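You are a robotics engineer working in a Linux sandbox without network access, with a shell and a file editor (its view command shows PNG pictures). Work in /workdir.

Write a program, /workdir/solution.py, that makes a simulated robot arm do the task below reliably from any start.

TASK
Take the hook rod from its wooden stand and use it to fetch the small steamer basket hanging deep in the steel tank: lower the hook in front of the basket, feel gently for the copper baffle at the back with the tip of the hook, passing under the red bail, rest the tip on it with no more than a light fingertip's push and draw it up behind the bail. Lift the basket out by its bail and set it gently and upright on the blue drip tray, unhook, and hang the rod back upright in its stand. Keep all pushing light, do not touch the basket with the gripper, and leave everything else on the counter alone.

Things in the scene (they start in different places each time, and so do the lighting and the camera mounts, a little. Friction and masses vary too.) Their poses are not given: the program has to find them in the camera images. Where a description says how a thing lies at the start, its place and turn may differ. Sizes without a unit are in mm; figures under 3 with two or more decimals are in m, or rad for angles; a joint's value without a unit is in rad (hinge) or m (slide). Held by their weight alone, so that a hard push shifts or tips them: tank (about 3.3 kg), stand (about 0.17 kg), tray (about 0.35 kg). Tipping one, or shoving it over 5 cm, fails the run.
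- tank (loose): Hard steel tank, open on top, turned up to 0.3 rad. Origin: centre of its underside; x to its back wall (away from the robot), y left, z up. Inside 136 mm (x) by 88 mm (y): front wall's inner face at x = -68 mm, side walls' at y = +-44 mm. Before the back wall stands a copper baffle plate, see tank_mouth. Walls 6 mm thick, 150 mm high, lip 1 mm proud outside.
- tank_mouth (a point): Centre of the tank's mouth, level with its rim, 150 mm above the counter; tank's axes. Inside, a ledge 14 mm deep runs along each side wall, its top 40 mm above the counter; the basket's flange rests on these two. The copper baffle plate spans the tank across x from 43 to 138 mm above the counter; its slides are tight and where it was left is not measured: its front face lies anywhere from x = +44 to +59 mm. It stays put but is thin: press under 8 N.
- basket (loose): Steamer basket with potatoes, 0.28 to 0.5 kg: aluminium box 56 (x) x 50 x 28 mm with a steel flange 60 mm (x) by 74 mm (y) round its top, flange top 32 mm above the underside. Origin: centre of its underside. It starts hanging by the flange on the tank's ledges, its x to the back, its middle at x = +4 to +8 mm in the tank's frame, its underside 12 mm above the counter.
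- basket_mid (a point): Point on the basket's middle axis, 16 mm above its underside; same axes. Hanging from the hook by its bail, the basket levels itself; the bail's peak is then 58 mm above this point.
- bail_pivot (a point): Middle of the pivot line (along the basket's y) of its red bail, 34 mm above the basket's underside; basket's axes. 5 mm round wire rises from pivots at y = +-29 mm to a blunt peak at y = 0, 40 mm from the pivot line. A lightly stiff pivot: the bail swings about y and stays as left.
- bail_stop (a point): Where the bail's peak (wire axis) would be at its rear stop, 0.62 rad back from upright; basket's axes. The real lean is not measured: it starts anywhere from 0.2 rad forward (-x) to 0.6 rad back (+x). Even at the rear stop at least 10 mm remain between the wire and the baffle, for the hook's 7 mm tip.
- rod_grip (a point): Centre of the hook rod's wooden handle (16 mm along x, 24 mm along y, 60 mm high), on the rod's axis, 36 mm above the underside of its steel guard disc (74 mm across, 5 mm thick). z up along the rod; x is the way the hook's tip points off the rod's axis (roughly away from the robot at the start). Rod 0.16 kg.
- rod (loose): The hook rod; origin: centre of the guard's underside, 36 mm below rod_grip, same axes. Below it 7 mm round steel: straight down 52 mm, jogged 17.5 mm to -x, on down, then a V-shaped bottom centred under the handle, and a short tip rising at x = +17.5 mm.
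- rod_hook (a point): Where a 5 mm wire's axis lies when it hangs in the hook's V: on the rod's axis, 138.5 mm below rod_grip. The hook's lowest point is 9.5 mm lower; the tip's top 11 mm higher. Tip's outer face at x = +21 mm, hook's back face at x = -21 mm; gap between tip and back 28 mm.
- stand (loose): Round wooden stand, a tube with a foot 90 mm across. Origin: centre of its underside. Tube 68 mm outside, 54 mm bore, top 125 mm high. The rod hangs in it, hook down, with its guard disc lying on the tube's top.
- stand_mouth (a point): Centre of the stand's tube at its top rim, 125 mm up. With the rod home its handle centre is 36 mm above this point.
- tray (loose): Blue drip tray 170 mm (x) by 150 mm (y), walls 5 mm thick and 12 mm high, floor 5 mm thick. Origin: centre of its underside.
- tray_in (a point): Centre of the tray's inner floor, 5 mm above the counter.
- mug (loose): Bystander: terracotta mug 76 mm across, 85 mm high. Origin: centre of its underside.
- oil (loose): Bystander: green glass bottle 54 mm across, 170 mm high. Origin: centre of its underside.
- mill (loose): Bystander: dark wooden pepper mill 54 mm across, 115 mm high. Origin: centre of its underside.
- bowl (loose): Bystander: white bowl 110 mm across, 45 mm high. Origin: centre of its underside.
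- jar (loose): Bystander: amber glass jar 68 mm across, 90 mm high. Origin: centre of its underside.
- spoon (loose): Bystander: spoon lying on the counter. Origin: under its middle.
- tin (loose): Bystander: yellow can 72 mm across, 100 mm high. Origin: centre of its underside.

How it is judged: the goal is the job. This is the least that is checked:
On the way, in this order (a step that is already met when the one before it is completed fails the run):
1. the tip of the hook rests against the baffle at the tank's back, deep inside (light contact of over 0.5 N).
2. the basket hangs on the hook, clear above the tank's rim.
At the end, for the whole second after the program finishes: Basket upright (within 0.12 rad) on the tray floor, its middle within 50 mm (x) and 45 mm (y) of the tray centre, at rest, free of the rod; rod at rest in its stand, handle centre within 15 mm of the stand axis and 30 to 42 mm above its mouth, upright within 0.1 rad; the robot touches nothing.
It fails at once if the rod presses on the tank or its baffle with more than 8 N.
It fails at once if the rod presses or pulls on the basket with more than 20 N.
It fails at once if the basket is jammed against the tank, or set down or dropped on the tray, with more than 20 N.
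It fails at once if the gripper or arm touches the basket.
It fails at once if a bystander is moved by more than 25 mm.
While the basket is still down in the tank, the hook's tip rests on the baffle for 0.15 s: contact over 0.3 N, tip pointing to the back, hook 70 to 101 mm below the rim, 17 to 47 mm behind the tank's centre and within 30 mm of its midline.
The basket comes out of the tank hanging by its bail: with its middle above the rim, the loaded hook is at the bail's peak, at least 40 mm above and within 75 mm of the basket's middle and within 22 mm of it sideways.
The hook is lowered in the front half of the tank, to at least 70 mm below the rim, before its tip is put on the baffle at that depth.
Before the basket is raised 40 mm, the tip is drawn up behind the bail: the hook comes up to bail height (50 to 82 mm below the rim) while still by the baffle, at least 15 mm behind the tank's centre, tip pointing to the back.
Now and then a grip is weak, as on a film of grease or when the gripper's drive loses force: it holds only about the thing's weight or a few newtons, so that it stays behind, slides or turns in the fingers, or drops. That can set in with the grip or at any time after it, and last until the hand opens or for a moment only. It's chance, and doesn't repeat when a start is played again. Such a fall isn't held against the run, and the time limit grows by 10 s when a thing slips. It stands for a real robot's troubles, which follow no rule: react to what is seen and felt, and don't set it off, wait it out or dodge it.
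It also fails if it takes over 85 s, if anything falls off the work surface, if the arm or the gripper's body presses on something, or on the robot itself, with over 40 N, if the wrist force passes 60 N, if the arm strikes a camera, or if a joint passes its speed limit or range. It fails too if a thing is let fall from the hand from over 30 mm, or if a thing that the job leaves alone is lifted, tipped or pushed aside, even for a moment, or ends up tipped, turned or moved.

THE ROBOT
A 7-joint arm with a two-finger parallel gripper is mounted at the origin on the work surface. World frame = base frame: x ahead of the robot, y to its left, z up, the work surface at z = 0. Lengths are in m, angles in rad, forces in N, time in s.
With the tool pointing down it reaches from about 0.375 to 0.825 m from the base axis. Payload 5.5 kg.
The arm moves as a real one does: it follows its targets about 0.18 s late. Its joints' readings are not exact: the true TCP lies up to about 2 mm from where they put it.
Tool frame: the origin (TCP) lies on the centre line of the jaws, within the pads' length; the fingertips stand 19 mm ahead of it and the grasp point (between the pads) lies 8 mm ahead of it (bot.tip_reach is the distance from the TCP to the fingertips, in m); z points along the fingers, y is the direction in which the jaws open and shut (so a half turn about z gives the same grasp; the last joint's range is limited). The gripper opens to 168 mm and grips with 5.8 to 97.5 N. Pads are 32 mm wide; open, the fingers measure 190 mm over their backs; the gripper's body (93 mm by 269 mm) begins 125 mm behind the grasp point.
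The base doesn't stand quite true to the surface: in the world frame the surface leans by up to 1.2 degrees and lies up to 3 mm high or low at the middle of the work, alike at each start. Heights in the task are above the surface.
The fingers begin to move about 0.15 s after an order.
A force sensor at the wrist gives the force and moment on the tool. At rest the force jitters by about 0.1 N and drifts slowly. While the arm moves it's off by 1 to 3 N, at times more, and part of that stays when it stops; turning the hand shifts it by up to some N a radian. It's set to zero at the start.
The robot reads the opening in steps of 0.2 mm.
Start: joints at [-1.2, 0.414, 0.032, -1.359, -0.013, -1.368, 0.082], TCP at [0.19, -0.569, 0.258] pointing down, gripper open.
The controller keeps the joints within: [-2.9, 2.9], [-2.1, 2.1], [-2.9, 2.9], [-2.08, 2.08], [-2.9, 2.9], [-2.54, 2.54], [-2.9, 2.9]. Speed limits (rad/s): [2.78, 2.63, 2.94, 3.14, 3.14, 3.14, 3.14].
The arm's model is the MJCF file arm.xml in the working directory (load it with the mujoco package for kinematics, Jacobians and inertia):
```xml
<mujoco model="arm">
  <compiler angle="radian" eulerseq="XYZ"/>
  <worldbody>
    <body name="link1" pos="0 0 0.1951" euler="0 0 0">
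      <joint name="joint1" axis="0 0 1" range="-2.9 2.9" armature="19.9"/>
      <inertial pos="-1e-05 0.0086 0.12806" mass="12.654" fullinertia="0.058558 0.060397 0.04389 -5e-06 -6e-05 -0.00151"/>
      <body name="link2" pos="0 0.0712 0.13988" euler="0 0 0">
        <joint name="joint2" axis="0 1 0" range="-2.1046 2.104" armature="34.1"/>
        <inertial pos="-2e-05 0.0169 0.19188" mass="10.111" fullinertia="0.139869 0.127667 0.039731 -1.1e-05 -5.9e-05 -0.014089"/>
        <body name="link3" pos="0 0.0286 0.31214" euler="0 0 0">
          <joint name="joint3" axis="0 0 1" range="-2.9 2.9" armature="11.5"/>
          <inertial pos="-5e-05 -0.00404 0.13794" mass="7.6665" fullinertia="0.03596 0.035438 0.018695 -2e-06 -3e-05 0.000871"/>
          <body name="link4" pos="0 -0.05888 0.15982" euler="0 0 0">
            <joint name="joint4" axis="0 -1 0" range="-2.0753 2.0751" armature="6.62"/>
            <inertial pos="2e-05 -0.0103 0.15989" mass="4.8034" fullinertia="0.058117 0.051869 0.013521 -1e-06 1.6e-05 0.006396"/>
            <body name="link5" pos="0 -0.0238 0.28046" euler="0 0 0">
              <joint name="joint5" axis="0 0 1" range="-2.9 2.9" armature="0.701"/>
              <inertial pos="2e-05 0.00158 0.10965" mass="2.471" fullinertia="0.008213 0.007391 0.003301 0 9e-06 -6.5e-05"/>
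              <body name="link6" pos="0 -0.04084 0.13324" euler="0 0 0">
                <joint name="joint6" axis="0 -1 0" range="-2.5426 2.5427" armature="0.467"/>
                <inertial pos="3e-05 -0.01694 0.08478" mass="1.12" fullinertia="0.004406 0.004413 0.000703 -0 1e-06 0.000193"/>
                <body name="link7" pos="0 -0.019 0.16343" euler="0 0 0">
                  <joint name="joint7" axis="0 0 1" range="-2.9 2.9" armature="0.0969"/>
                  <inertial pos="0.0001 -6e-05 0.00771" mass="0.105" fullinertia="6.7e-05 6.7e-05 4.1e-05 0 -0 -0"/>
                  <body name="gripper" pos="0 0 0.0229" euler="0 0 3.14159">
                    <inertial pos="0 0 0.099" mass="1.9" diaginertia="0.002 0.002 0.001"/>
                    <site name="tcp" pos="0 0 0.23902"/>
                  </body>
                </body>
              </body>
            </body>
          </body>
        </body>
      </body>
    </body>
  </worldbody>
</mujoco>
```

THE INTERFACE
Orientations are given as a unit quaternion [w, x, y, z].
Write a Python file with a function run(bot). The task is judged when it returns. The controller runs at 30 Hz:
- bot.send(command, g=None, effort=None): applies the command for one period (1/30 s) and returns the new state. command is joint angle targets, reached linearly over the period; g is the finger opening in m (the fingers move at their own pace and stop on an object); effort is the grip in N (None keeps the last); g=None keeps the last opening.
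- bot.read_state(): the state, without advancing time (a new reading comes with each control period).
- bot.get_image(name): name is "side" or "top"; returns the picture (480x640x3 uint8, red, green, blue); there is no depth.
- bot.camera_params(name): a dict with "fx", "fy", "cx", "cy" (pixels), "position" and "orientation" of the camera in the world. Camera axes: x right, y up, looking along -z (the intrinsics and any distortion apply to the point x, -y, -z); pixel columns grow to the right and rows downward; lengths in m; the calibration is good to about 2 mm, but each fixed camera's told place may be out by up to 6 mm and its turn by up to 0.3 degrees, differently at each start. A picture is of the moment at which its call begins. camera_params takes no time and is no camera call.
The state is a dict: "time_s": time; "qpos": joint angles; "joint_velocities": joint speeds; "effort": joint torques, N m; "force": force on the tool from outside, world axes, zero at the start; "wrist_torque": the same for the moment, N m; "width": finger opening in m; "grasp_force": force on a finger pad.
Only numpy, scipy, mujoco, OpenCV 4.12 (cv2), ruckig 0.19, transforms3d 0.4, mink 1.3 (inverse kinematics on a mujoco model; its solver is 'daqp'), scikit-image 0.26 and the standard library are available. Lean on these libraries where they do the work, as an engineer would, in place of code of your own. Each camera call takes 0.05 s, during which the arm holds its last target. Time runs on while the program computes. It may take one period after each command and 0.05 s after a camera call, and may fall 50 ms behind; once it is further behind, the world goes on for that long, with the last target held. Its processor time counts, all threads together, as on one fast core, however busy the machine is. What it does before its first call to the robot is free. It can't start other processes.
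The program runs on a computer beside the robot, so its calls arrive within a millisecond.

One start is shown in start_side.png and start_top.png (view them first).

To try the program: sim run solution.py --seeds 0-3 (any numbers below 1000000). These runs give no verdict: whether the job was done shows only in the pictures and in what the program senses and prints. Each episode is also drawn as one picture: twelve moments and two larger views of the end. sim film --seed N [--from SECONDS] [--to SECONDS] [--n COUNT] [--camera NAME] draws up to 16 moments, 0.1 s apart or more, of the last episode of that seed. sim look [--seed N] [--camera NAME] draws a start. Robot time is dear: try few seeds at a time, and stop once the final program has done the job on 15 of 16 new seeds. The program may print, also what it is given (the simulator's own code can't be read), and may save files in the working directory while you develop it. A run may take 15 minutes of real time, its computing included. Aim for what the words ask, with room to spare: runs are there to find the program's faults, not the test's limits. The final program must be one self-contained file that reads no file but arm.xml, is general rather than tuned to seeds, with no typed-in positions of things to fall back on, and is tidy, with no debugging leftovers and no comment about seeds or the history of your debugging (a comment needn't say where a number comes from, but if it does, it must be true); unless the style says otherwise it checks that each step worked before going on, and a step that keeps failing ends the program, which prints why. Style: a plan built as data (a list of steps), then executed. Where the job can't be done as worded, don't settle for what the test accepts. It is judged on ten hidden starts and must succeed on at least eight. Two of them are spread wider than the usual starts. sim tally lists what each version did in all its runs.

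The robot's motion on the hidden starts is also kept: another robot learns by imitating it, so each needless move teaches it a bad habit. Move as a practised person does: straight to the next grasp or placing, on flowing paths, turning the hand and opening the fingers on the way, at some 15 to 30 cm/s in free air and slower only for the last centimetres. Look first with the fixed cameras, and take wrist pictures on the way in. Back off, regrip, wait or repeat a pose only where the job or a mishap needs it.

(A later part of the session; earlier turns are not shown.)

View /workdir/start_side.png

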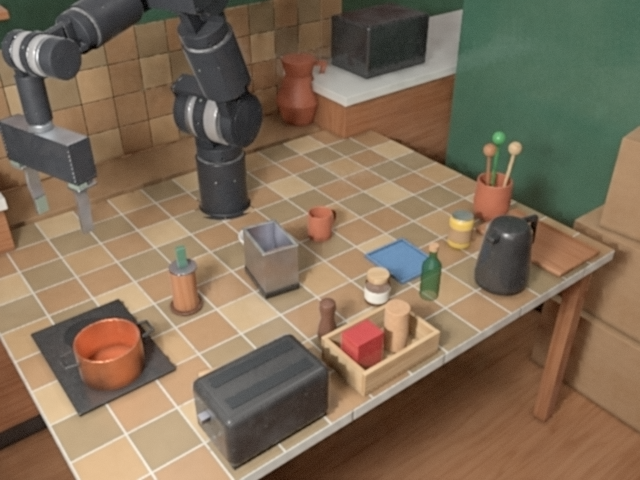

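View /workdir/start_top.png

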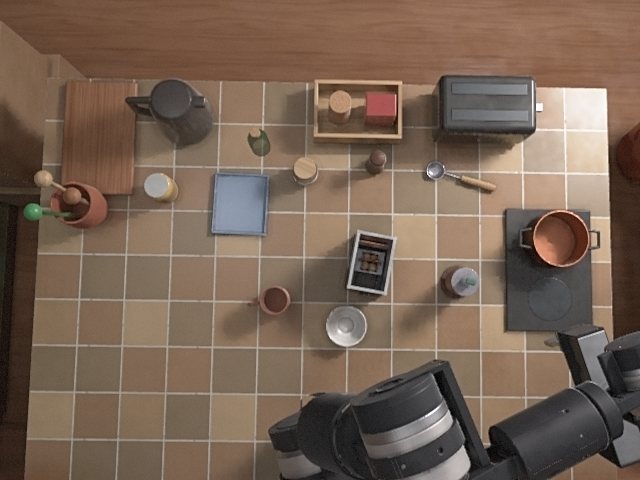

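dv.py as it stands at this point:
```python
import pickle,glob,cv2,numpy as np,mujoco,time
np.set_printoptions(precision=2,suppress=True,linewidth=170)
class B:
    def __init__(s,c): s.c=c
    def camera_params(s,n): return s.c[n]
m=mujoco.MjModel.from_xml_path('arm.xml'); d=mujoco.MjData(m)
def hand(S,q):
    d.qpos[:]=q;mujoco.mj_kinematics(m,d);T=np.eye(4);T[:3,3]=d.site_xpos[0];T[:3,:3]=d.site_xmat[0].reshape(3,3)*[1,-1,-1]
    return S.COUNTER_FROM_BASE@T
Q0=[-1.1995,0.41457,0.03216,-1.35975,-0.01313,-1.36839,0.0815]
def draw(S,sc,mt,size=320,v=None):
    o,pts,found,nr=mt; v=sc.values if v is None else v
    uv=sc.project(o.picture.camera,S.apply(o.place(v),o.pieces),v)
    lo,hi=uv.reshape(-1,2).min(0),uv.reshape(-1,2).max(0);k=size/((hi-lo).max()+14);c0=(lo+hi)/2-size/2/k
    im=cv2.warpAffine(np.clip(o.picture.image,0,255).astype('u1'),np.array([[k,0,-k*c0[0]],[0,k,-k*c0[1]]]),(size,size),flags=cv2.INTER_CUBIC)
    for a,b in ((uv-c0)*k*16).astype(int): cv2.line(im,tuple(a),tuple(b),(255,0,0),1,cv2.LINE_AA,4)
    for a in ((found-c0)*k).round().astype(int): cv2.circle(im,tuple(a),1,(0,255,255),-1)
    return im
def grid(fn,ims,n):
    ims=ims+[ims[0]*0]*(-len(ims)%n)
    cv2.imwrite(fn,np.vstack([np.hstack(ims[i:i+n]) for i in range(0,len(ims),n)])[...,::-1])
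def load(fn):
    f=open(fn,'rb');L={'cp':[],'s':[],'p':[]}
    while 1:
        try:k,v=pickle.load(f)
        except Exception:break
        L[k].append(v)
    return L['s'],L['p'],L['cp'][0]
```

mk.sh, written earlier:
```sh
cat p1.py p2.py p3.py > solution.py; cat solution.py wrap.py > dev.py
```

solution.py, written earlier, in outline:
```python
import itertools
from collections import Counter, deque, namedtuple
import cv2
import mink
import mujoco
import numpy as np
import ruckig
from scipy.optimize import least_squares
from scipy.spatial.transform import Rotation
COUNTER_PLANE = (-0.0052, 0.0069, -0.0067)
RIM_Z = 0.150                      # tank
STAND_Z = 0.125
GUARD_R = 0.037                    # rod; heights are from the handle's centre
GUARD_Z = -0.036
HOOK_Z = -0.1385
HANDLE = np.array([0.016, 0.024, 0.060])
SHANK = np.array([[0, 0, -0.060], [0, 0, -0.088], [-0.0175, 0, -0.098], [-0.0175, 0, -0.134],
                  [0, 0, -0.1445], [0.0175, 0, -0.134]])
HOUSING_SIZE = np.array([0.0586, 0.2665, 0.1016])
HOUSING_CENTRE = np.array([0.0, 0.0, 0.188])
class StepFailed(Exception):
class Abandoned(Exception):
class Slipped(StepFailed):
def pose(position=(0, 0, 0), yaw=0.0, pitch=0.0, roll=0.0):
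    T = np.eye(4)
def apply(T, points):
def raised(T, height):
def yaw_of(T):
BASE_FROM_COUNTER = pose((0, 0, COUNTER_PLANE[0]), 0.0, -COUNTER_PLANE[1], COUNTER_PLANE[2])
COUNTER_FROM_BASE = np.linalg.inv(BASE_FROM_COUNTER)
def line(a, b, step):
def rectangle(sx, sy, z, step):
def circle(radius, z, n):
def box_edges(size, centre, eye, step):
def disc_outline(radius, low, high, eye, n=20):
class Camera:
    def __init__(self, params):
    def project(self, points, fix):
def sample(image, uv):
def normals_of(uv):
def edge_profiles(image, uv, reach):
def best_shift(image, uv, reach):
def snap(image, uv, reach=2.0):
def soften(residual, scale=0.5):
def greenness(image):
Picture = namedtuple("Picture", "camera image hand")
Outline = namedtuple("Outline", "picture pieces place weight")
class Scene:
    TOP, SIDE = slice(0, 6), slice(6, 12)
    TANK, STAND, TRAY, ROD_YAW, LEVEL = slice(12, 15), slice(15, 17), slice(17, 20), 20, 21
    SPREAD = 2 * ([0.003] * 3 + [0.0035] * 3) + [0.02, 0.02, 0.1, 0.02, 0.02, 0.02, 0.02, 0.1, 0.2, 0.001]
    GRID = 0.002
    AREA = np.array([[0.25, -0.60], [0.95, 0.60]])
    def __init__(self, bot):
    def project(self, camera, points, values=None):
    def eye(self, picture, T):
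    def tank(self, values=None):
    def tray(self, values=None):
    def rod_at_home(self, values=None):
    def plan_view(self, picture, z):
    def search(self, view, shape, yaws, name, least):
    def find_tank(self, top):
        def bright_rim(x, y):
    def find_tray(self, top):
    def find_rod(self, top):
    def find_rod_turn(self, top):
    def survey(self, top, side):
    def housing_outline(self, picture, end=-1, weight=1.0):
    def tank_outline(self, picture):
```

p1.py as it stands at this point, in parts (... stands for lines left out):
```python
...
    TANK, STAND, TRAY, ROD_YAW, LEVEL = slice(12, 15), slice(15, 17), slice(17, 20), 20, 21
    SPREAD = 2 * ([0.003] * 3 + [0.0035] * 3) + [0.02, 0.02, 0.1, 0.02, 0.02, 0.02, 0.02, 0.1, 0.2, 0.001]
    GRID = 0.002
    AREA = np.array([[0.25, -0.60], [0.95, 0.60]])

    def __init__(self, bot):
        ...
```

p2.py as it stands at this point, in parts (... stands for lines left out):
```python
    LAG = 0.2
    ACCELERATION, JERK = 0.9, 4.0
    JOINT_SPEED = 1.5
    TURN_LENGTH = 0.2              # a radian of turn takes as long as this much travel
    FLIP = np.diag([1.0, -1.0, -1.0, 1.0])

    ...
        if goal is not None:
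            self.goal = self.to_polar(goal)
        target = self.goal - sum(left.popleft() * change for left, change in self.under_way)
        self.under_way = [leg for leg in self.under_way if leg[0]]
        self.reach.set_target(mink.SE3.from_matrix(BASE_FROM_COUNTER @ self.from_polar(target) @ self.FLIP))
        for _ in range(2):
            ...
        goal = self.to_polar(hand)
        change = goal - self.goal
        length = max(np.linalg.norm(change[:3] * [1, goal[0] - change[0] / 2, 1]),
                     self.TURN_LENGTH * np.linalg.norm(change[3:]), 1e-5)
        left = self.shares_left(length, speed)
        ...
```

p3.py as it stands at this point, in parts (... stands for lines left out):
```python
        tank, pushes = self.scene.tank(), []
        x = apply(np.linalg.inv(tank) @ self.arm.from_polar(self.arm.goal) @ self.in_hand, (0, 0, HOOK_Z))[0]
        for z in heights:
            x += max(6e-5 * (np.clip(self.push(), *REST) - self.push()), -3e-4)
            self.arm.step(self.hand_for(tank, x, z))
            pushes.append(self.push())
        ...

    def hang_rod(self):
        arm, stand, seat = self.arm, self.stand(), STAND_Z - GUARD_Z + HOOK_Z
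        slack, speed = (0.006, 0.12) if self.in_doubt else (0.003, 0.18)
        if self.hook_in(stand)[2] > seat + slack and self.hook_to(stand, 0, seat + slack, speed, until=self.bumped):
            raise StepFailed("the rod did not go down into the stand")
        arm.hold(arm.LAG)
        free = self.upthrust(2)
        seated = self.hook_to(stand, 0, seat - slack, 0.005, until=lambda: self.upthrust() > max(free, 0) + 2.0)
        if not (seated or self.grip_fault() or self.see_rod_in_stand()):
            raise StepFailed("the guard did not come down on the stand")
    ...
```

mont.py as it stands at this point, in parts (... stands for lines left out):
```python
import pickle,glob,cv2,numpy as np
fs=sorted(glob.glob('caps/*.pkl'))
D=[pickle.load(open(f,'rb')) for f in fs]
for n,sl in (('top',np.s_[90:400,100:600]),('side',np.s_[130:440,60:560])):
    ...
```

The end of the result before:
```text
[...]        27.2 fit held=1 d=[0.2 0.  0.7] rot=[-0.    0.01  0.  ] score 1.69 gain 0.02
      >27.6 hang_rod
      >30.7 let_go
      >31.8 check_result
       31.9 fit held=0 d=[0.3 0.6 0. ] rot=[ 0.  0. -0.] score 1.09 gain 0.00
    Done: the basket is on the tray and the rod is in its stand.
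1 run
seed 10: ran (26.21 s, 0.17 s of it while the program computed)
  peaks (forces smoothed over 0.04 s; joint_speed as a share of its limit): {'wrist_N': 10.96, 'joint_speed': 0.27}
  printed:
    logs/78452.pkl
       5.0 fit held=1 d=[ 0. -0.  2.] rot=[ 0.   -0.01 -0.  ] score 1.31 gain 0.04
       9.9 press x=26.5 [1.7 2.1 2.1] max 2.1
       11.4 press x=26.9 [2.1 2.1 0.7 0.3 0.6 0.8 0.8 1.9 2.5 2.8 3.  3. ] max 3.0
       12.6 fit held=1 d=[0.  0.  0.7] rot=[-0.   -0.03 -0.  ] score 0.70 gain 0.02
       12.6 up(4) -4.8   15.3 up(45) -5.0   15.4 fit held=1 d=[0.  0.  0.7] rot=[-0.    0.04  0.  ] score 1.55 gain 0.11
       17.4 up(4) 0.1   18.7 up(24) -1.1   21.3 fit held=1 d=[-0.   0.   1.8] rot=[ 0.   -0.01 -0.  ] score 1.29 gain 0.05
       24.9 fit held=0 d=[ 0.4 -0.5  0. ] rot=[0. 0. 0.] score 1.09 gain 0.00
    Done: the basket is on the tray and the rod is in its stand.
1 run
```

```bash
cd /workdir; python - <<'E'
s=open('p1.py').read()
s=s.replace("[[0.25, -0.60], [0.95, 0.60]]","[[0.18, -0.66], [0.98, 0.66]]")
open('p1.py','w').write(s)
s=open('p2.py').read()
s=s.replace("    TURN_LENGTH","    STRETCH, LEVEL_Z = 0.872, -0.090      # the wrist's longest reach; the TCP's height with it level to the shoulder\n    TURN_LENGTH",1)
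s=s.replace("        self.under_way = [leg for","        target[0] = min(target[0], np.sqrt(self.STRETCH ** 2 - (target[2] - self.LEVEL_Z) ** 2))\n        self.under_way = [leg for")
open('p2.py','w').write(s)
s=open('p3.py').read()
s=s.replace("slack, speed = (0.006, 0.12) if self.in_doubt else (0.003, 0.18)","slack, speed = (0.006, 0.12) if self.in_doubt else (0.002, 0.18)").replace("seat - slack, 0.005,","seat - slack, 0.003,").replace("max(6e-5 *","max(4e-5 *")
open('p3.py','w').write(s)
E
sh mk.sh; cat > t6.py <<'E'
from dv import *
import solution as S
D=[pickle.load(open(f,'rb')) for f in sorted(glob.glob('caps/*.pkl'))]
mt=cv2.matchTemplate;rec=[]
def spy(*a): r=mt(*a);rec.append(r);return r
cv2.matchTemplate=spy
def two():
    m=np.max(rec,0);rec.clear();c=np.unravel_index(m.argmax(),m.shape);b=m[c];m[max(c[0]-50,0):c[0]+50,max(c[1]-50,0):c[1]+50]=0;return '%.2f/%.2f'%(b,m.max())
for d_ in D:
    sc=S.Scene(B({n:d_[n+'_p'] for n in('top','side')}))
    top,side=[S.Picture(n,d_[n][0].astype('f4'),hand(S,Q0)) for n in('top','side')]
    sc.find_tank(top);a=two();sc.find_tray(top);b=two()
    g=S.greenness(sc.plan_view(top,.175));_,_,st,ce=cv2.connectedComponentsWithStats((g>.04).astype('u1'));o=[]
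    ring=np.concatenate([S.circle(r,.13,24)[:,0] for r in(.024,.03)])
    for ar,c in zip(st[1:,4],ce[1:]):
        if ar>20:
            xy=sc.AREA[0]+c[::-1]*sc.GRID;k=S.sample(top.image,sc.project('top',ring+[*xy,0])[None])[0]
            o.append('a%d f%.2f b%.2f v%d'%(ar,np.mean((k[:,2]>.88*k.max(1))&(k[:,2]>50)),np.median(k[:,2]/k.max(1)),np.median(k[:,2])))
    print('tank',a,'tray',b,o)
# reach check
import mujoco
class Fake:
    q=np.array(Q0)
    def read_state(s): return dict(qpos=s.q,force=np.zeros(3),wrist_torque=np.zeros(3))
    def send(s,q,**k): s.v=max(getattr(s,'v',0),abs(q-s.q).max()*30);s.q=q.copy();return s.read_state()
for x,y in((.68,.42),(.66,-.45),(.38,.15),(.36,.3)):
    f=Fake();a=S.Arm(f,m)
    for p in((.45,.3,.155),(.45,.3,.33),(.66,0,.39),(x,y,.39),(x,y,.19)):
        a.move(S.pose(p,.3),.3,.03 if p[2]>.3 else 0)
    print(x,y,a.hand[:3,3]*1e3,a.hand[:3,2],f.v,f.q)
E
python t6.py
```

```bash
cd /workdir; cat solution.py
```

```text
tank 0.68/0.35 tray 0.97/0.26 ['a138 f1.00 b0.99 v179', 'a459 f0.00 b0.70 v86']
tank 0.72/0.46 tray 0.98/0.23 ['a85 f1.00 b1.00 v152', 'a24 f0.00 b0.54 v53', 'a174 f0.00 b0.69 v65']
tank 0.76/0.41 tray 0.97/0.27 ['a46 f0.00 b0.51 v56', 'a95 f1.00 b0.97 v155', 'a37 f0.00 b0.71 v85']
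tank 0.66/0.38 tray 0.95/0.24 ['a102 f1.00 b0.97 v142', 'a45 f0.00 b0.69 v73']
tank 0.72/0.43 tray 0.96/0.26 ['a72 f1.00 b1.00 v155', 'a25 f0.00 b0.53 v62', 'a427 f0.00 b0.74 v87']
tank 0.68/0.39 tray 0.96/0.26 ['a89 f1.00 b0.97 v127', 'a279 f0.00 b0.70 v70']
tank 0.66/0.46 tray 0.95/0.24 ['a68 f1.00 b0.95 v157']
tank 0.75/0.46 tray 0.98/0.26 ['a94 f1.00 b0.97 v178', 'a21 f0.00 b0.50 v60', 'a230 f0.00 b0.74 v86']
tank 0.70/0.51 tray 0.97/0.26 ['a96 f1.00 b1.00 v172', 'a25 f0.00 b0.49 v52', 'a72 f0.00 b0.68 v84']
tank 0.69/0.36 tray 0.96/0.24 ['a167 f1.00 b0.99 v121', 'a21 f0.00 b0.70 v74', 'a41 f0.00 b0.72 v72']
tank 0.67/0.46 tray 0.94/0.25 ['a77 f1.00 b1.00 v167']
tank 0.70/0.49 tray 0.98/0.27 ['a118 f1.00 b0.96 v147', 'a246 f0.02 b0.71 v83']
tank 0.67/0.45 tray 0.98/0.27 ['a151 f1.00 b0.98 v148', 'a457 f0.00 b0.72 v105']
tank 0.76/0.32 tray 0.97/0.25 ['a161 f1.00 b0.97 v190', 'a36 f0.00 b0.71 v80']
0.68 0.42 [680. 420. 190.] [0. 0. 1.] 1.1665713747226985 [ 0.61  0.95 -0.   -0.62 -0.01 -1.57  0.31]
0.66 -0.45 [ 660. -450.  190.] [ 0. -0.  1.] 1.1027166993224595 [-0.54  0.93 -0.   -0.64 -0.   -1.56 -0.84]
0.38 0.15 [380. 150. 190.] [0. 0. 1.] 0.9608562569578054 [ 0.49  0.08 -0.   -1.98 -0.01 -1.08  0.2 ]
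0.36 0.3 [360. 300. 190.] [0. 0. 1.] 0.9608562569578054 [ 0.8   0.21 -0.   -1.83 -0.01 -1.1   0.5 ]
```

```text
"""Fetch the steamer basket from the tank with the hook rod and set it on the drip tray."""
import itertools
from collections import Counter, deque, namedtuple

import cv2
import mink
import mujoco
import numpy as np
import ruckig
from scipy.optimize import least_squares
from scipy.spatial.transform import Rotation

cv2.setNumThreads(1)

# All planning is done in the counter's frame: the base frame, levelled to the counter.
# The counter in the base frame, z = a + b x + c y, from fingertip touches at five places.
COUNTER_PLANE = (-0.0052, 0.0069, -0.0067)

RIM_Z = 0.150                      # tank
STAND_Z = 0.125
GUARD_R = 0.037                    # rod; heights are from the handle's centre
GUARD_Z = -0.036
HOOK_Z = -0.1385
HANDLE = np.array([0.016, 0.024, 0.060])
SHANK = np.array([[0, 0, -0.060], [0, 0, -0.088], [-0.0175, 0, -0.098], [-0.0175, 0, -0.134],
                  [0, 0, -0.1445], [0.0175, 0, -0.134]])
# The gripper's visible housing in the hand's frame, fitted to pictures of it.
HOUSING_SIZE = np.array([0.0586, 0.2665, 0.1016])
HOUSING_CENTRE = np.array([0.0, 0.0, 0.188])


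class StepFailed(Exception):
    """A step did not have the effect it should have had."""


class Abandoned(Exception):
    """The job cannot be finished."""


class Slipped(StepFailed):
    """The grip has gone weak, or the rod has moved in the fingers or left them."""


# ------------------------------------------------------------------ geometry

def pose(position=(0, 0, 0), yaw=0.0, pitch=0.0, roll=0.0):
    """Homogeneous transform: turned by yaw about z, then pitch about y, then roll about x."""
    T = np.eye(4)
    T[:3, :3] = cv2.Rodrigues(np.array([0.0, 0.0, yaw]))[0]
    if pitch or roll:
        T[:3, :3] = T[:3, :3] @ Rotation.from_euler("YX", [pitch, roll]).as_matrix()
    T[:3, 3] = position
    return T


def apply(T, points):
    return np.asarray(points) @ T[:3, :3].T + T[:3, 3]


def raised(T, height):
    return pose((0, 0, height)) @ T


def yaw_of(T):
    return np.arctan2(T[1, 0], T[0, 0])


BASE_FROM_COUNTER = pose((0, 0, COUNTER_PLANE[0]), 0.0, -COUNTER_PLANE[1], COUNTER_PLANE[2])
COUNTER_FROM_BASE = np.linalg.inv(BASE_FROM_COUNTER)


# A model outline is an array of short straight pieces, shape (n, 2 ends, 3).

def line(a, b, step):
    n = max(1, round(np.linalg.norm(np.subtract(b, a)) / step))
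    knots = np.linspace(a, b, 10 * n + 3)[1:-1:10]
    return np.stack([knots[:-1], knots[1:]], 1)


def rectangle(sx, sy, z, step):
    c = [(sx * i / 2, sy * j / 2, z) for i, j in ((1, 1), (-1, 1), (-1, -1), (1, -1))]
    return np.concatenate([line(c[k - 1], c[k], step) for k in range(4)])


def circle(radius, z, n):
    a = np.linspace(0, 2 * np.pi, n + 1)
    r = radius / np.cos(np.pi / n) ** (2 / 3)
    knots = np.c_[r * np.cos(a), r * np.sin(a), np.full(n + 1, z)]
    return np.stack([knots[:-1], knots[1:]], 1)


def box_edges(size, centre, eye, step):
    """The edges of a box that face the point eye."""
    half, pieces = np.asarray(size) / 2, []
    for k, si, sj in itertools.product(range(3), (-1, 1), (-1, 1)):
        i, j = (k + 1) % 3, (k + 2) % 3
        if si * (eye - centre)[i] > half[i] or sj * (eye - centre)[j] > half[j]:
            a = np.zeros(3)
            a[i], a[j] = si * half[i], sj * half[j]
            along = np.eye(3)[k] * half[k]
            pieces.append(line(centre + a - along, centre + a + along, step))
    return np.concatenate(pieces)


def disc_outline(radius, low, high, eye, n=20):
    """The silhouette of a flat disc between two heights, seen from the point eye above it."""
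    pieces = circle(radius, high, n)
    middle = pieces.mean(1)[:, :2]
    pieces[(middle * (eye[:2] - middle)).sum(1) > 0, :, 2] = low
    return pieces


# ------------------------------------------------------------------ vision

class Camera:
    """A pinhole camera in the counter's frame; fix is a correction to its turn and place."""

    def __init__(self, params):
        T = pose(params["position"])
        T[:3, :3] = Rotation.from_quat(params["orientation"], scalar_first=True).as_matrix()
        T = COUNTER_FROM_BASE @ T
        self.axes, self.position = T[:3, :3] * [1, -1, -1], T[:3, 3]
        self.focal = np.array([params["fx"], params["fy"]])
        self.centre = np.array([params["cx"], params["cy"]])

    def project(self, points, fix):
        p = (points - self.position - fix[3:]) @ (self.axes @ cv2.Rodrigues(fix[:3])[0])
        return self.centre + self.focal * p[..., :2] / p[..., 2:]


def sample(image, uv):
    """Bilinear samples of a float image at pixel positions of any shape."""
    flat = uv.reshape(len(uv), -1, 2).astype(np.float32)
    out = cv2.remap(image, flat, None, cv2.INTER_LINEAR, borderMode=cv2.BORDER_REPLICATE)
    return out.reshape(uv.shape[:-1] + image.shape[2:])


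def normals_of(uv):
    along = uv[:, 1] - uv[:, 0]
    return along[:, ::-1] * [1, -1] / (np.linalg.norm(along, axis=1, keepdims=True) + 1e-9)


def edge_profiles(image, uv, reach):
    """Edge strength across each piece of an outline, at half-pixel offsets out to reach."""
    offsets = np.arange(-reach, reach + 0.1, 0.5)
    wide = np.arange(-reach - 0.5, reach + 0.6, 0.5)
    along = np.linspace(uv[:, 0], uv[:, 1], 5, axis=1)
    colours = sample(image, along[:, :, None] + wide[:, None] * normals_of(uv)[:, None, None])
    colours = colours.mean(1).reshape(len(uv), len(wide), -1)
    return offsets, np.linalg.norm(colours[:, 2:] - colours[:, :-2], axis=2)


def best_shift(image, uv, reach):
    """The image shift that lays the whole outline on edges."""
    offsets, strength = edge_profiles(image, uv, 1.5 * reach + 1)
    grid = np.arange(-reach, reach + 0.1, 0.5)
    shifts = np.stack(np.meshgrid(grid, grid), -1).reshape(-1, 2)
    index = np.rint((normals_of(uv) @ shifts.T - offsets[0]) * 2).astype(int)
    return shifts[np.take_along_axis(np.sqrt(strength), index, 1).sum(0).argmax()]


def snap(image, uv, reach=2.0):
    """The edge point found across each piece of an outline, and whether it is a clear one."""
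    offsets, strength = edge_profiles(image, uv, reach)
    peak = (strength * np.exp(-0.5 * (offsets / reach) ** 2)).argmax(1)
    rows, last = np.arange(len(uv)), len(offsets) - 2
    peak = np.clip(peak, 1, last)
    for _ in range(2):
        peak = np.clip(peak + np.argmax([strength[rows, peak + k] for k in (-1, 0, 1)], 0) - 1, 1, last)
    a, b, c = (strength[rows, peak + k] for k in (-1, 0, 1))
    offset = offsets[peak] + 0.25 * (a - c) / np.minimum(a - 2 * b + c, -1e-6)
    middle = uv.mean(1)
    inside = ((middle > 4) & (middle < np.array(image.shape[1::-1]) - 5)).all(1)
    return middle + offset[:, None] * normals_of(uv), (b >= a) & (b >= c) & (b > 8) & inside


def soften(residual, scale=0.5):
    """Residuals whose squares sum to the Cauchy loss."""
    return np.sign(residual) * scale * np.sqrt(np.log1p((residual / scale) ** 2))


def greenness(image):
    r, g, b = np.moveaxis(image, -1, 0)
    return (g - np.maximum(r, b)) / (g + 20)


# A picture: the camera's name, the float image and the hand's pose at that moment.
Picture = namedtuple("Picture", "camera image hand")
# An outline to be matched in a picture; place maps the estimated values to the model's pose.
Outline = namedtuple("Outline", "picture pieces place weight")


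class Scene:
    """One running estimate of where the things are and how far each camera is out."""

    TOP, SIDE = slice(0, 6), slice(6, 12)
    TANK, STAND, TRAY, ROD_YAW, LEVEL = slice(12, 15), slice(15, 17), slice(17, 20), 20, 21
    SPREAD = 2 * ([0.003] * 3 + [0.0035] * 3) + [0.02, 0.02, 0.1, 0.02, 0.02, 0.02, 0.02, 0.1, 0.2, 0.001]
    GRID = 0.002
    AREA = np.array([[0.18, -0.66], [0.98, 0.66]])

    def __init__(self, bot):
        self.cameras = {name: Camera(bot.camera_params(name)) for name in ("top", "side")}
        self.values = np.zeros(len(self.SPREAD))
        self.certainty = np.diag(1 / np.array(self.SPREAD))
        self.backdrop = None
        self.random = np.random.default_rng(0)

    def project(self, camera, points, values=None):
        values = self.values if values is None else values
        return self.cameras[camera].project(points, values[self.TOP if camera == "top" else self.SIDE])

    def eye(self, picture, T):
        """The camera's place in the frame T."""
        return apply(np.linalg.inv(T), self.cameras[picture.camera].position)

    def tank(self, values=None):
        v = self.values if values is None else values
        return pose((*v[self.TANK][:2], v[self.LEVEL]), v[self.TANK][2])

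    def tray(self, values=None):
        v = self.values if values is None else values
        return pose((*v[self.TRAY][:2], v[self.LEVEL]), v[self.TRAY][2])

    def rod_at_home(self, values=None):
        v = self.values if values is None else values
        return pose((*v[self.STAND], v[self.LEVEL] + STAND_Z - GUARD_Z), v[self.ROD_YAW])

    # First sight: search plan views made from the top picture.

    def plan_view(self, picture, z):
        x, y = (np.arange(lo, hi, self.GRID) for lo, hi in self.AREA.T)
        points = np.stack(np.meshgrid(x, y, [z], indexing="ij"), -1)[:, :, 0]
        return sample(picture.image, self.project(picture.camera, points))

    def search(self, view, shape, yaws, name, least):
        """Place and turn at which the pattern shape(x, y) best matches a plan view."""
        half, best = 60, (-1.0,)
        grid = np.stack(np.meshgrid(*[np.arange(-half, half + 1) * self.GRID] * 2, [0.0], indexing="ij"), -1)[:, :, 0]
        for yaw in yaws:
            local = apply(pose(yaw=-yaw), grid)
            pattern = shape(abs(local[..., 0]), abs(local[..., 1])).astype(np.float32)
            score = cv2.matchTemplate(view, pattern, cv2.TM_CCOEFF_NORMED)
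            cell = np.unravel_index(score.argmax(), score.shape)
            best = max(best, (score[cell], *(self.AREA[0] + (np.array(cell) + half) * self.GRID), yaw))
        if best[0] < least:
            raise StepFailed(f"the {name} is not to be seen")
        return best[1:]

    def find_tank(self, top):
        def bright_rim(x, y):
            inset = np.minimum(0.075 - x, 0.051 - y)
            return 2.0 * (inset > 0) - 3.0 * (inset > 0.007)

        view = self.plan_view(top, RIM_Z).min(2)
        self.values[self.TANK] = self.search(view, bright_rim, np.arange(-0.48, 0.5, 0.08), "tank", 0.25)

    def find_tray(self, top):
        view = self.plan_view(top, 0.012)
        blue = np.clip((view[..., 2] - view[..., 0]) / (view[..., 2] + 20), 0, 0.15)
        blue += np.indices(blue.shape).sum(0) % 2 * 0.01
        self.values[self.TRAY] = self.search(blue, lambda x, y: (x < 0.085) & (y < 0.075),
                                             np.arange(-0.6, 0.61, 0.15), "tray", 0.5)

    def find_rod(self, top):
        """The green patch with a light grey disc round it."""
        green = greenness(self.plan_view(top, STAND_Z + 0.05)) > 0.04
        _, _, stats, centres = cv2.connectedComponentsWithStats(green.astype(np.uint8))
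        ring = np.concatenate([circle(r, STAND_Z + 0.005, 24)[:, 0] for r in (0.024, 0.030)])
        best = (0.0,)
        for area, centre in zip(stats[1:, cv2.CC_STAT_AREA], centres[1:]):
            if 30 < area < 350:
                xy = self.AREA[0] + centre[::-1] * self.GRID
                c = sample(top.image, self.project("top", ring + [*xy, 0])[None])[0]
                best = max(best, (np.mean((c[:, 2] > 0.88 * c.max(1)) & (c[:, 2] > 50)), *xy))
        if best[0] < 0.4:
            raise StepFailed("the rod is not to be seen in its stand")
        self.values[self.STAND] = best[1:]

    def find_rod_turn(self, top):
        """The turn at which the handle's top face, darker than the guard, fits best."""
        face = rectangle(*(HANDLE[:2] - 0.001), HANDLE[2] / 2, 0.002)
        grid = np.arange(-1.5, 1.6, 0.25)
        shifts = np.stack(np.meshgrid(grid, grid), -1).reshape(-1, 1, 2)
        red = np.ascontiguousarray(top.image[..., 0])
        turns, scores = np.arange(-1.1, 1.11, 0.02), []
        for turn in turns:
            uv = self.project("top", apply(pose(self.rod_at_home()[:3, 3], turn), face))
            middle, normal = uv.mean(1), normals_of(uv)
            outward = 0.7 * normal * np.sign((normal * (middle - middle.mean(0))).sum(1))[:, None]
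            step = sample(red, middle + outward + shifts) - sample(red, middle - outward + shifts)
            scores.append(step.mean(1).max())
        near_peak = abs(turns - turns[np.argmax(scores)]) < 0.2
        weights = np.clip(scores - 0.93 * np.max(scores), 1e-9, None) * near_peak
        self.values[self.ROD_YAW] = np.average(turns, weights=weights)

    # The fine fit: model outlines are laid on the edges in the pictures.

    def survey(self, top, side):
        """Find everything in the first two pictures; the hand in them ties the cameras to the arm."""
        self.values, self.certainty = np.zeros(len(self.SPREAD)), np.diag(1 / np.array(self.SPREAD))
        self.backdrop = side.image
        self.find_tank(top)
        self.find_tray(top)
        self.find_rod(top)
        shares = self.refine([self.tank_outline(top), self.guard_outline(top)], (3, 3, 0))
        if min(shares) < 0.4:
            raise StepFailed("the tank's rim or the rod's guard does not fit the top picture")
        self.refine([self.tank_outline(side), self.guard_outline(side),
                     self.housing_outline(side, 1, 0.5), self.housing_outline(top, 1, 0.5)], (8, 3, 0))
        self.find_rod_turn(top)

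    def housing_outline(self, picture, end=-1, weight=1.0):
        """From above, the wrist hides all but one end of the housing: the left (1) or right (-1)."""
        pieces = box_edges(HOUSING_SIZE, HOUSING_CENTRE, self.eye(picture, picture.hand), 0.018)
        if picture.camera == "top":
            pieces = pieces[end * pieces[:, :, 1].mean(1) > 0.06]
        return Outline(picture, pieces, lambda values: picture.hand, weight)

    def tank_outline(self, picture):
        pieces = [rectangle(0.150, 0.102, RIM_Z, 0.02), rectangle(0.136, 0.088, RIM_Z, 0.02)]
        if picture.camera == "side":
            walls = box_edges((0.148, 0.100, 0.12), np.array([0, 0, 0.08]), self.eye(picture, self.tank()), 0.015)
            pieces.append(walls[walls[:, 0, 2] != walls[:, 1, 2]])
        return Outline(picture, np.concatenate(pieces), self.tank, 1.0)

    def guard_outline(self, picture):
        eye = self.eye(picture, self.rod_at_home())
        return Outline(picture, disc_outline(GUARD_R, GUARD_Z, GUARD_Z + 0.005, eye), self.rod_at_home, 1.0)

    def match(self, outline, values, reach):
        """Edge points for an outline, after first sliding it over the picture by up to reach."""
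        picture = outline.picture
        uv = self.project(picture.camera, apply(outline.place(values), outline.pieces), values)
        if reach:
            uv = uv + best_shift(picture.image, uv, reach)
        found, clear = snap(picture.image, uv)
        return outline, outline.pieces.mean(1)[clear], found[clear], normals_of(uv)[clear]
< truncated lines 339-703 >
...self.in_doubt = self.unmeasured_slip = False

    def draw_rod_out(self):
        self.arm.move(raised(self.arm.from_polar(self.arm.goal), TRAVEL_Z - (STAND_Z - GUARD_Z + HOOK_Z)), 0.25, corner=0.055)

    def carry_to_tank(self):
        self.hook_to(self.scene.tank(), ENTRY_X, TRAVEL_Z, 0.3, corner=0.025)
        self.glance_at_rod()

    def lower_in_front(self):
        tank = self.scene.tank()
        if (self.hook_to(tank, ENTRY_X, self.pass_z + 0.008, 0.16, corner=0.004, until=self.bumped)
                or self.hook_to(tank, ENTRY_X, self.pass_z, 0.03, until=self.bumped)):
            raise StepFailed("the hook met something on its way down")
        self.arm.hold(self.arm.LAG)

    def feel_for_baffle(self):
        arm, tank = self.arm, self.scene.tank()
        self.unloaded = arm.wrench(3)
        slack = 0.012 if self.in_doubt else 0.005
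        touched = self.hook_to(tank, BAFFLE_X[0] - slack, self.pass_z, 0.04, corner=0.001,
                               until=lambda: self.push() > TOUCH or self.upthrust() > 5.0)
        if not touched:
            self.unloaded[:3] = arm.wrench(20)[:3]
            touched = self.hook_to(tank, BAFFLE_X[1] + 1.5 * slack, self.pass_z, 0.007, until=lambda: self.push() > TOUCH)
        if not touched:
            raise Slipped("the tip felt no baffle, so the rod must be giving way in the fingers")
        x = self.hook_in(tank)[0]
        if x < BAFFLE_X[0] - slack:
            self.pass_z += 0.004 if x < -0.005 else -0.003
            raise StepFailed("the hook was stopped short of the baffle")
        if np.mean(self.press_on_baffle(np.full(12, self.pass_z))) < 0.6:
            raise StepFailed("the tip did not stay on the baffle")
        if not self.in_doubt:
            self.baffle_x = (x, x)

    def press_on_baffle(self, heights):
        """Take the hook through the heights, one per period, with a light push; returns the pushes."""
        tank, pushes = self.scene.tank(), []
        x = apply(np.linalg.inv(tank) @ self.arm.from_polar(self.arm.goal) @ self.in_hand, (0, 0, HOOK_Z))[0]
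        for z in heights:
            x += max(4e-5 * (np.clip(self.push(), *REST) - self.push()), -3e-4)
            self.arm.step(self.hand_for(tank, x, z))
            pushes.append(self.push())
        return pushes

    def draw_tip_up(self):
        rise = np.linspace(0, 1, 45) ** 2
        self.press_on_baffle(self.pass_z + (BEHIND_BAIL_Z - self.pass_z) * rise)
        if self.in_doubt:      # the baffle shows the rod's tilt in the fingers better than a picture does
            x = self.hook_in(self.scene.tank())[0]
            self.in_hand = self.in_hand @ pose(pitch=(np.clip(x, *self.baffle_x) - x) / HOOK_Z)

    def take_weight(self):
        tank = self.scene.tank()
        if (self.hook_to(tank, BASKET_X, PEAK_Z, 0.04, corner=0.004, until=self.snagged)
                or self.hook_to(tank, BASKET_X, HANGING_Z, 0.05, corner=0.003, until=self.snagged)):
            raise StepFailed("the basket is caught in the tank")
        self.glance_at_rod()
        if self.upthrust(4) > -1.5:
            self.pass_z = max(self.pass_z - 0.002, PASS_Z - 0.003)
            raise StepFailed("the hook came up empty")

    def snagged(self):
        return self.upthrust() < -11.0

    def lift_basket(self):
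        if self.hook_to(self.scene.tank(), BASKET_X, CARRY_Z, 0.16, corner=0.02, until=self.snagged):
            raise StepFailed("the basket is caught in the tank")

    def carry_to_tray(self):
        self.hook_to(self.tray(), 0, CARRY_Z, 0.25, corner=0.04)
        if self.upthrust(45) > -1.2:
            raise StepFailed("the basket is no longer on the hook")
        self.glance_at_rod()

    def set_basket_down(self):
        tray = self.tray()
        if (self.hook_to(tray, 0, LANDING_Z + 0.008, 0.2, corner=0.004, until=self.bumped)
                or self.hook_to(tray, 0, FREE_Z, 0.04, until=self.bumped)):
            raise StepFailed("the rod is pressing on the basket")
        if self.upthrust(4) < -2.0:
            raise StepFailed("the basket still hangs on the hook")

    def unhook(self):
        tray = self.tray()
        self.hook_to(tray, CLEAR_X, FREE_Z, 0.08, corner=0.003)
        self.hook_to(tray, CLEAR_X, TRAVEL_Z, 0.25, corner=0.02)
        if self.upthrust(24) < -2.5:
            raise StepFailed("the basket has come up with the hook")

    def carry_to_stand(self):
        self.hook_to(self.stand(), 0, TRAVEL_Z, 0.3, corner=0.025)
        if self.in_doubt:
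            self.arm.hold(0.5)
            self.carry_on()
            self.hook_to(self.stand(), 0, STAND_Z + 0.03, 0.15, corner=0.01)
        else:
            self.glance_at_rod()

    def hang_rod(self):
        arm, stand, seat = self.arm, self.stand(), STAND_Z - GUARD_Z + HOOK_Z
        slack, speed = (0.006, 0.12) if self.in_doubt else (0.002, 0.18)
        if self.hook_in(stand)[2] > seat + slack and self.hook_to(stand, 0, seat + slack, speed, until=self.bumped):
            raise StepFailed("the rod did not go down into the stand")
        arm.hold(arm.LAG)
        free = self.upthrust(2)
        seated = self.hook_to(stand, 0, seat - slack, 0.003, until=lambda: self.upthrust() > max(free, 0) + 2.0)
        if not (seated or self.grip_fault() or self.see_rod_in_stand()):
            raise StepFailed("the guard did not come down on the stand")

    def let_go(self):
        self.open_fingers()
        self.arm.move(raised(self.arm.hand, 0.08), 0.2)

    def check_result(self):
        if not self.see_rod_in_stand():
            raise StepFailed("the rod is not to be seen in its stand")
        if not self.scene.tray_is_filled(self.arm.picture("top")):
            raise StepFailed("the basket is not to be seen on the tray")

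    # Ways back into the plan; each returns the step to go on with.

    def retry_grip(self, failure):
        """Put the rod back in its stand, or find it if it has fallen, and take hold afresh."""
        arm, stand = self.arm, self.stand()
        if not isinstance(failure, Slipped):
            arm.move(raised(arm.hand, 0.05), 0.15)
        elif self.grip_fault() != "lost" and arm.hand[2, 3] > self.rod[2, 3] - IN_HAND[2, 3] + 0.008:
            self.measure_rod()
            if self.hook_in(stand)[2] > STAND_Z:
                self.hook_to(stand, 0, TRAVEL_Z, 0.25, corner=0.01)
            if self.grip_fault() != "lost":
                self.hang_rod()
        in_fingers = isinstance(failure, Slipped) and self.grip_fault() != "lost"
        self.open_fingers()
        if not (self.see_rod_in_stand() or in_fingers):
            return self.fetch_fallen_rod()
        return Job.reach_for_rod if np.linalg.norm((arm.hand - self.rod)[:2, 3]) > 0.012 else Job.grip_rod

    def renew_grip(self):
        """With the hook resting on something, push the handle back up the weak fingers, then open and close them."""
        arm = self.arm
        height, slide = arm.hand[2, 3], IN_HAND[2, 3] - self.in_hand[2, 3]
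        if slide > 0.008 and self.grip_fault() == "weak":
            arm.move(raised(arm.hand, 0.003 - slide), 0.025,
                     until=lambda: self.grip_fault() != "weak" or self.upthrust() > 6.0)
        arm.hold(0.3)
        self.in_hand = raised(self.in_hand, height - arm.hand[2, 3])
        arm.opening = HANDLE[1] + 0.008
        arm.hold(0.15)
        arm.opening = 0.0
        arm.hold(0.25)
        self.close_fingers(GRIP)
        self.measure_rod()

    def retry_in_tank(self, failure):
        """Get a firm hold again if need be, and go back to where the bail can be hooked anew."""
        tank = self.scene.tank()
        if self.grip_fault() == "lost" or self.arm.opening > 0:
            return self.fetch_fallen_rod()
        before, felt = self.hook_in(tank), self.unmeasured_slip
        self.measure_rod()
        x, _, z = self.hook_in(tank)
        loaded = self.upthrust(6) < -1.5
        slipped = isinstance(failure, Slipped) or np.linalg.norm(self.hook_in(tank) - before) > 0.006
        if felt and not self.grip_fault() and self.in_hand[2, 3] > LEAST_HOLD:
            if loaded and z > PEAK_Z:
                return Job.lift_basket
            if x < ENTRY_X + 0.01:
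                return Job.lower_in_front
        elif slipped:
            if z > self.pass_z - 0.005:
                self.hook_to(tank, x, self.pass_z, 0.08, until=self.bumped)
                self.hook_to(tank, BASKET_X, self.pass_z, 0.04, corner=0.001)
                self.hook_to(tank, BASKET_X, BASKET_FLOOR_Z, 0.02, until=lambda: self.upthrust() > 4.0)
                self.arm.hold(0.3)
            self.renew_grip()
            if self.in_hand[2, 3] < LEAST_HOLD:
                return self.fetch_fallen_rod()
        elif z > PEAK_Z + 0.012 and not loaded:
            self.hook_to(tank, ENTRY_X, z + 0.01, 0.08)
            return Job.lower_in_front
        return self.line_up(BASKET_X if slipped else ENTRY_X)

    def line_up(self, most_x):
        """Bring the hook to the height at which it passes under the bail, no further back than most_x."""
        tank = self.scene.tank()
        self.hook_to(tank, self.hook_in(tank)[0], self.pass_z, 0.04, until=self.bumped)
        self.arm.hold(0.3)
        self.measure_rod()
        self.hook_to(tank, np.clip(self.hook_in(tank)[0], ENTRY_X, most_x), self.pass_z, 0.04, until=self.bumped)
        self.arm.hold(0.3)
        return Job.feel_for_baffle

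    def fetch_fallen_rod(self):
        """Swing aside, find the rod where it leans in the tank, take it by the handle and right it."""
        arm, tank = self.arm, self.scene.tank()
        self.open_fingers()
        aside = arm.to_polar(pose((*arm.hand[:2, 3], max(arm.hand[2, 3], 0.28)), yaw_of(tank)))
        arm.move(arm.from_polar(aside), 0.25, corner=0.03)
        aside[1] = arm.to_polar(tank)[1] - 0.6
        arm.move(arm.from_polar(aside), 0.3)
        arm.hold(arm.LAG)
        rod = np.linalg.inv(tank) @ self.scene.find_rod_in_tank(arm.picture("top"), arm.picture("side"))

        # The hand follows only part of the lean; held lightly, the rod pivots between the pads for the rest.
        lean = np.arcsin(rod[0, 2])
        self.in_hand = pose((0.012 * lean, 0, -0.020))
        grasp = tank @ pose(apply(rod, (0, 0, 0.012)), pitch=np.clip(lean, -0.22, 0.22)) @ pose((-0.012 * lean, 0, 0.008))
        arm.opening = OPEN - 0.008
        arm.move(raised(grasp, 0.10), 0.3, corner=0.03)
        arm.move(raised(grasp, 0.035), 0.15, corner=0.003)
        if arm.move(grasp, 0.03, until=lambda: self.upthrust() > 6.0):
            arm.move(raised(grasp, 0.10), 0.15)
            raise StepFailed("the fingers could not reach the fallen rod")
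        arm.hold(arm.LAG)
        self.close_fingers(LIGHT_GRIP)
        x, _, z = apply(rod, (0, 0, HOOK_Z))
        self.hook_to(tank, np.clip(x, -0.043, 0.020), z + 0.010, 0.05)
        arm.hold(arm.LAG)
        self.close_fingers(GRIP)
        return self.line_up(BASKET_X)

    def carry_on(self):
        """Accept the grip as it is, provided that the rod is still in it."""
        if self.grip_fault() == "lost":
            raise Abandoned("the rod has fallen where it cannot be taken up")
        self.measure_rod()
        self.known_weak = self.grip_fault() == "weak"

    def retry_carry(self, failure):
        self.carry_on()
        if self.upthrust(6) > -1.2:
            raise Abandoned("the basket has fallen off the hook")
        self.hook_to(self.tray(), 0, CARRY_Z, 0.2, corner=0.02)
        return Job.set_basket_down

    def retry_on_tray(self, failure):
        self.carry_on()
        tray = self.tray()
        loaded = self.upthrust(6) < -1.5
        if self.hook_in(tray)[2] < FREE_Z - 0.008:
            if self.known_weak:
                self.renew_grip()
            self.hook_to(tray, self.hook_in(tray)[0], FREE_Z, 0.03)
        elif loaded or self.hook_in(tray)[0] > CLEAR_X / 2:
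            return Job.set_basket_down
        elif self.hook_in(tray)[2] > LANDING_Z:
            self.hook_to(tray, CLEAR_X, TRAVEL_Z, 0.2, corner=0.02)
            return Job.carry_to_stand
        return Job.unhook

    def retry_hang(self, failure):
        """Measure the rod again and go on, unless it has dropped home by itself."""
        stand = self.stand()
        if self.grip_fault() == "lost" and self.see_rod_in_stand():
            return Job.let_go
        if not isinstance(failure, Slipped):
            self.hook_to(stand, 0, TRAVEL_Z, 0.15)
            self.arm.hold(0.3)
        self.carry_on()
        if self.hook_in(stand)[2] > STAND_Z:
            self.hook_to(stand, 0, max(self.hook_in(stand)[2], STAND_Z + 0.03), 0.2, corner=0.002)
        return Job.hang_rod


# A step's action, the grip faults that interrupt it, and its way back into the plan (None: just repeat it).
Step = namedtuple("Step", "action halts_on recovery")
ANY, LOSS = ("weak", "lost"), ("lost",)

PLAN = [
    Step(Job.look, (), None),
    Step(Job.reach_for_rod, (), None),
    Step(Job.grip_rod, (), Job.retry_grip),
    Step(Job.draw_rod_out, ANY, Job.retry_grip),
    Step(Job.carry_to_tank, LOSS, Job.retry_grip),
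    Step(Job.lower_in_front, ANY, Job.retry_in_tank),
    Step(Job.feel_for_baffle, ANY, Job.retry_in_tank),
    Step(Job.draw_tip_up, ANY, Job.retry_in_tank),
    Step(Job.take_weight, ANY, Job.retry_in_tank),
    Step(Job.lift_basket, ANY, Job.retry_in_tank),
    Step(Job.carry_to_tray, LOSS, Job.retry_carry),
    Step(Job.set_basket_down, ANY, Job.retry_on_tray),
    Step(Job.unhook, ANY, Job.retry_on_tray),
    Step(Job.carry_to_stand, LOSS, Job.retry_hang),
    Step(Job.hang_rod, ANY, Job.retry_hang),
    Step(Job.let_go, (), None),
    Step(Job.check_result, (), None),
]
ATTEMPTS = 3


def execute(job, plan):
    """Run the steps in order; after a failure, the step's recovery says where to go on."""
    actions, failures = [step.action for step in plan], Counter()
    index, failure = 0, None
    while index < len(plan):
        step = plan[index]
        try:
            if failure and step.recovery:
                index = actions.index(step.recovery(job, failure))
            else:
                job.halts_on = step.halts_on
                step.action(job)
                index += 1
            failure = None
        except StepFailed as error:
            failure, name = error, step.action.__name__.replace("_", " ")
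            print(f"{job.arm.state['time_s']:.1f} s, {name}: {failure}")
            job.halts_on = ()
            job.arm.halt()
            job.arm.hold(0.3)
            failures[index] += 1
            if failures[index] == ATTEMPTS:
                raise Abandoned(f"'{name}' failed {ATTEMPTS} times") from error


def run(bot):
    model = mujoco.MjModel.from_xml_path("arm.xml")
    try:
        execute(Job(bot, model), PLAN)
        print("Done: the basket is on the tray and the rod is in its stand.")
    except Abandoned as reason:
        print(f"Stopped: {reason}")
```

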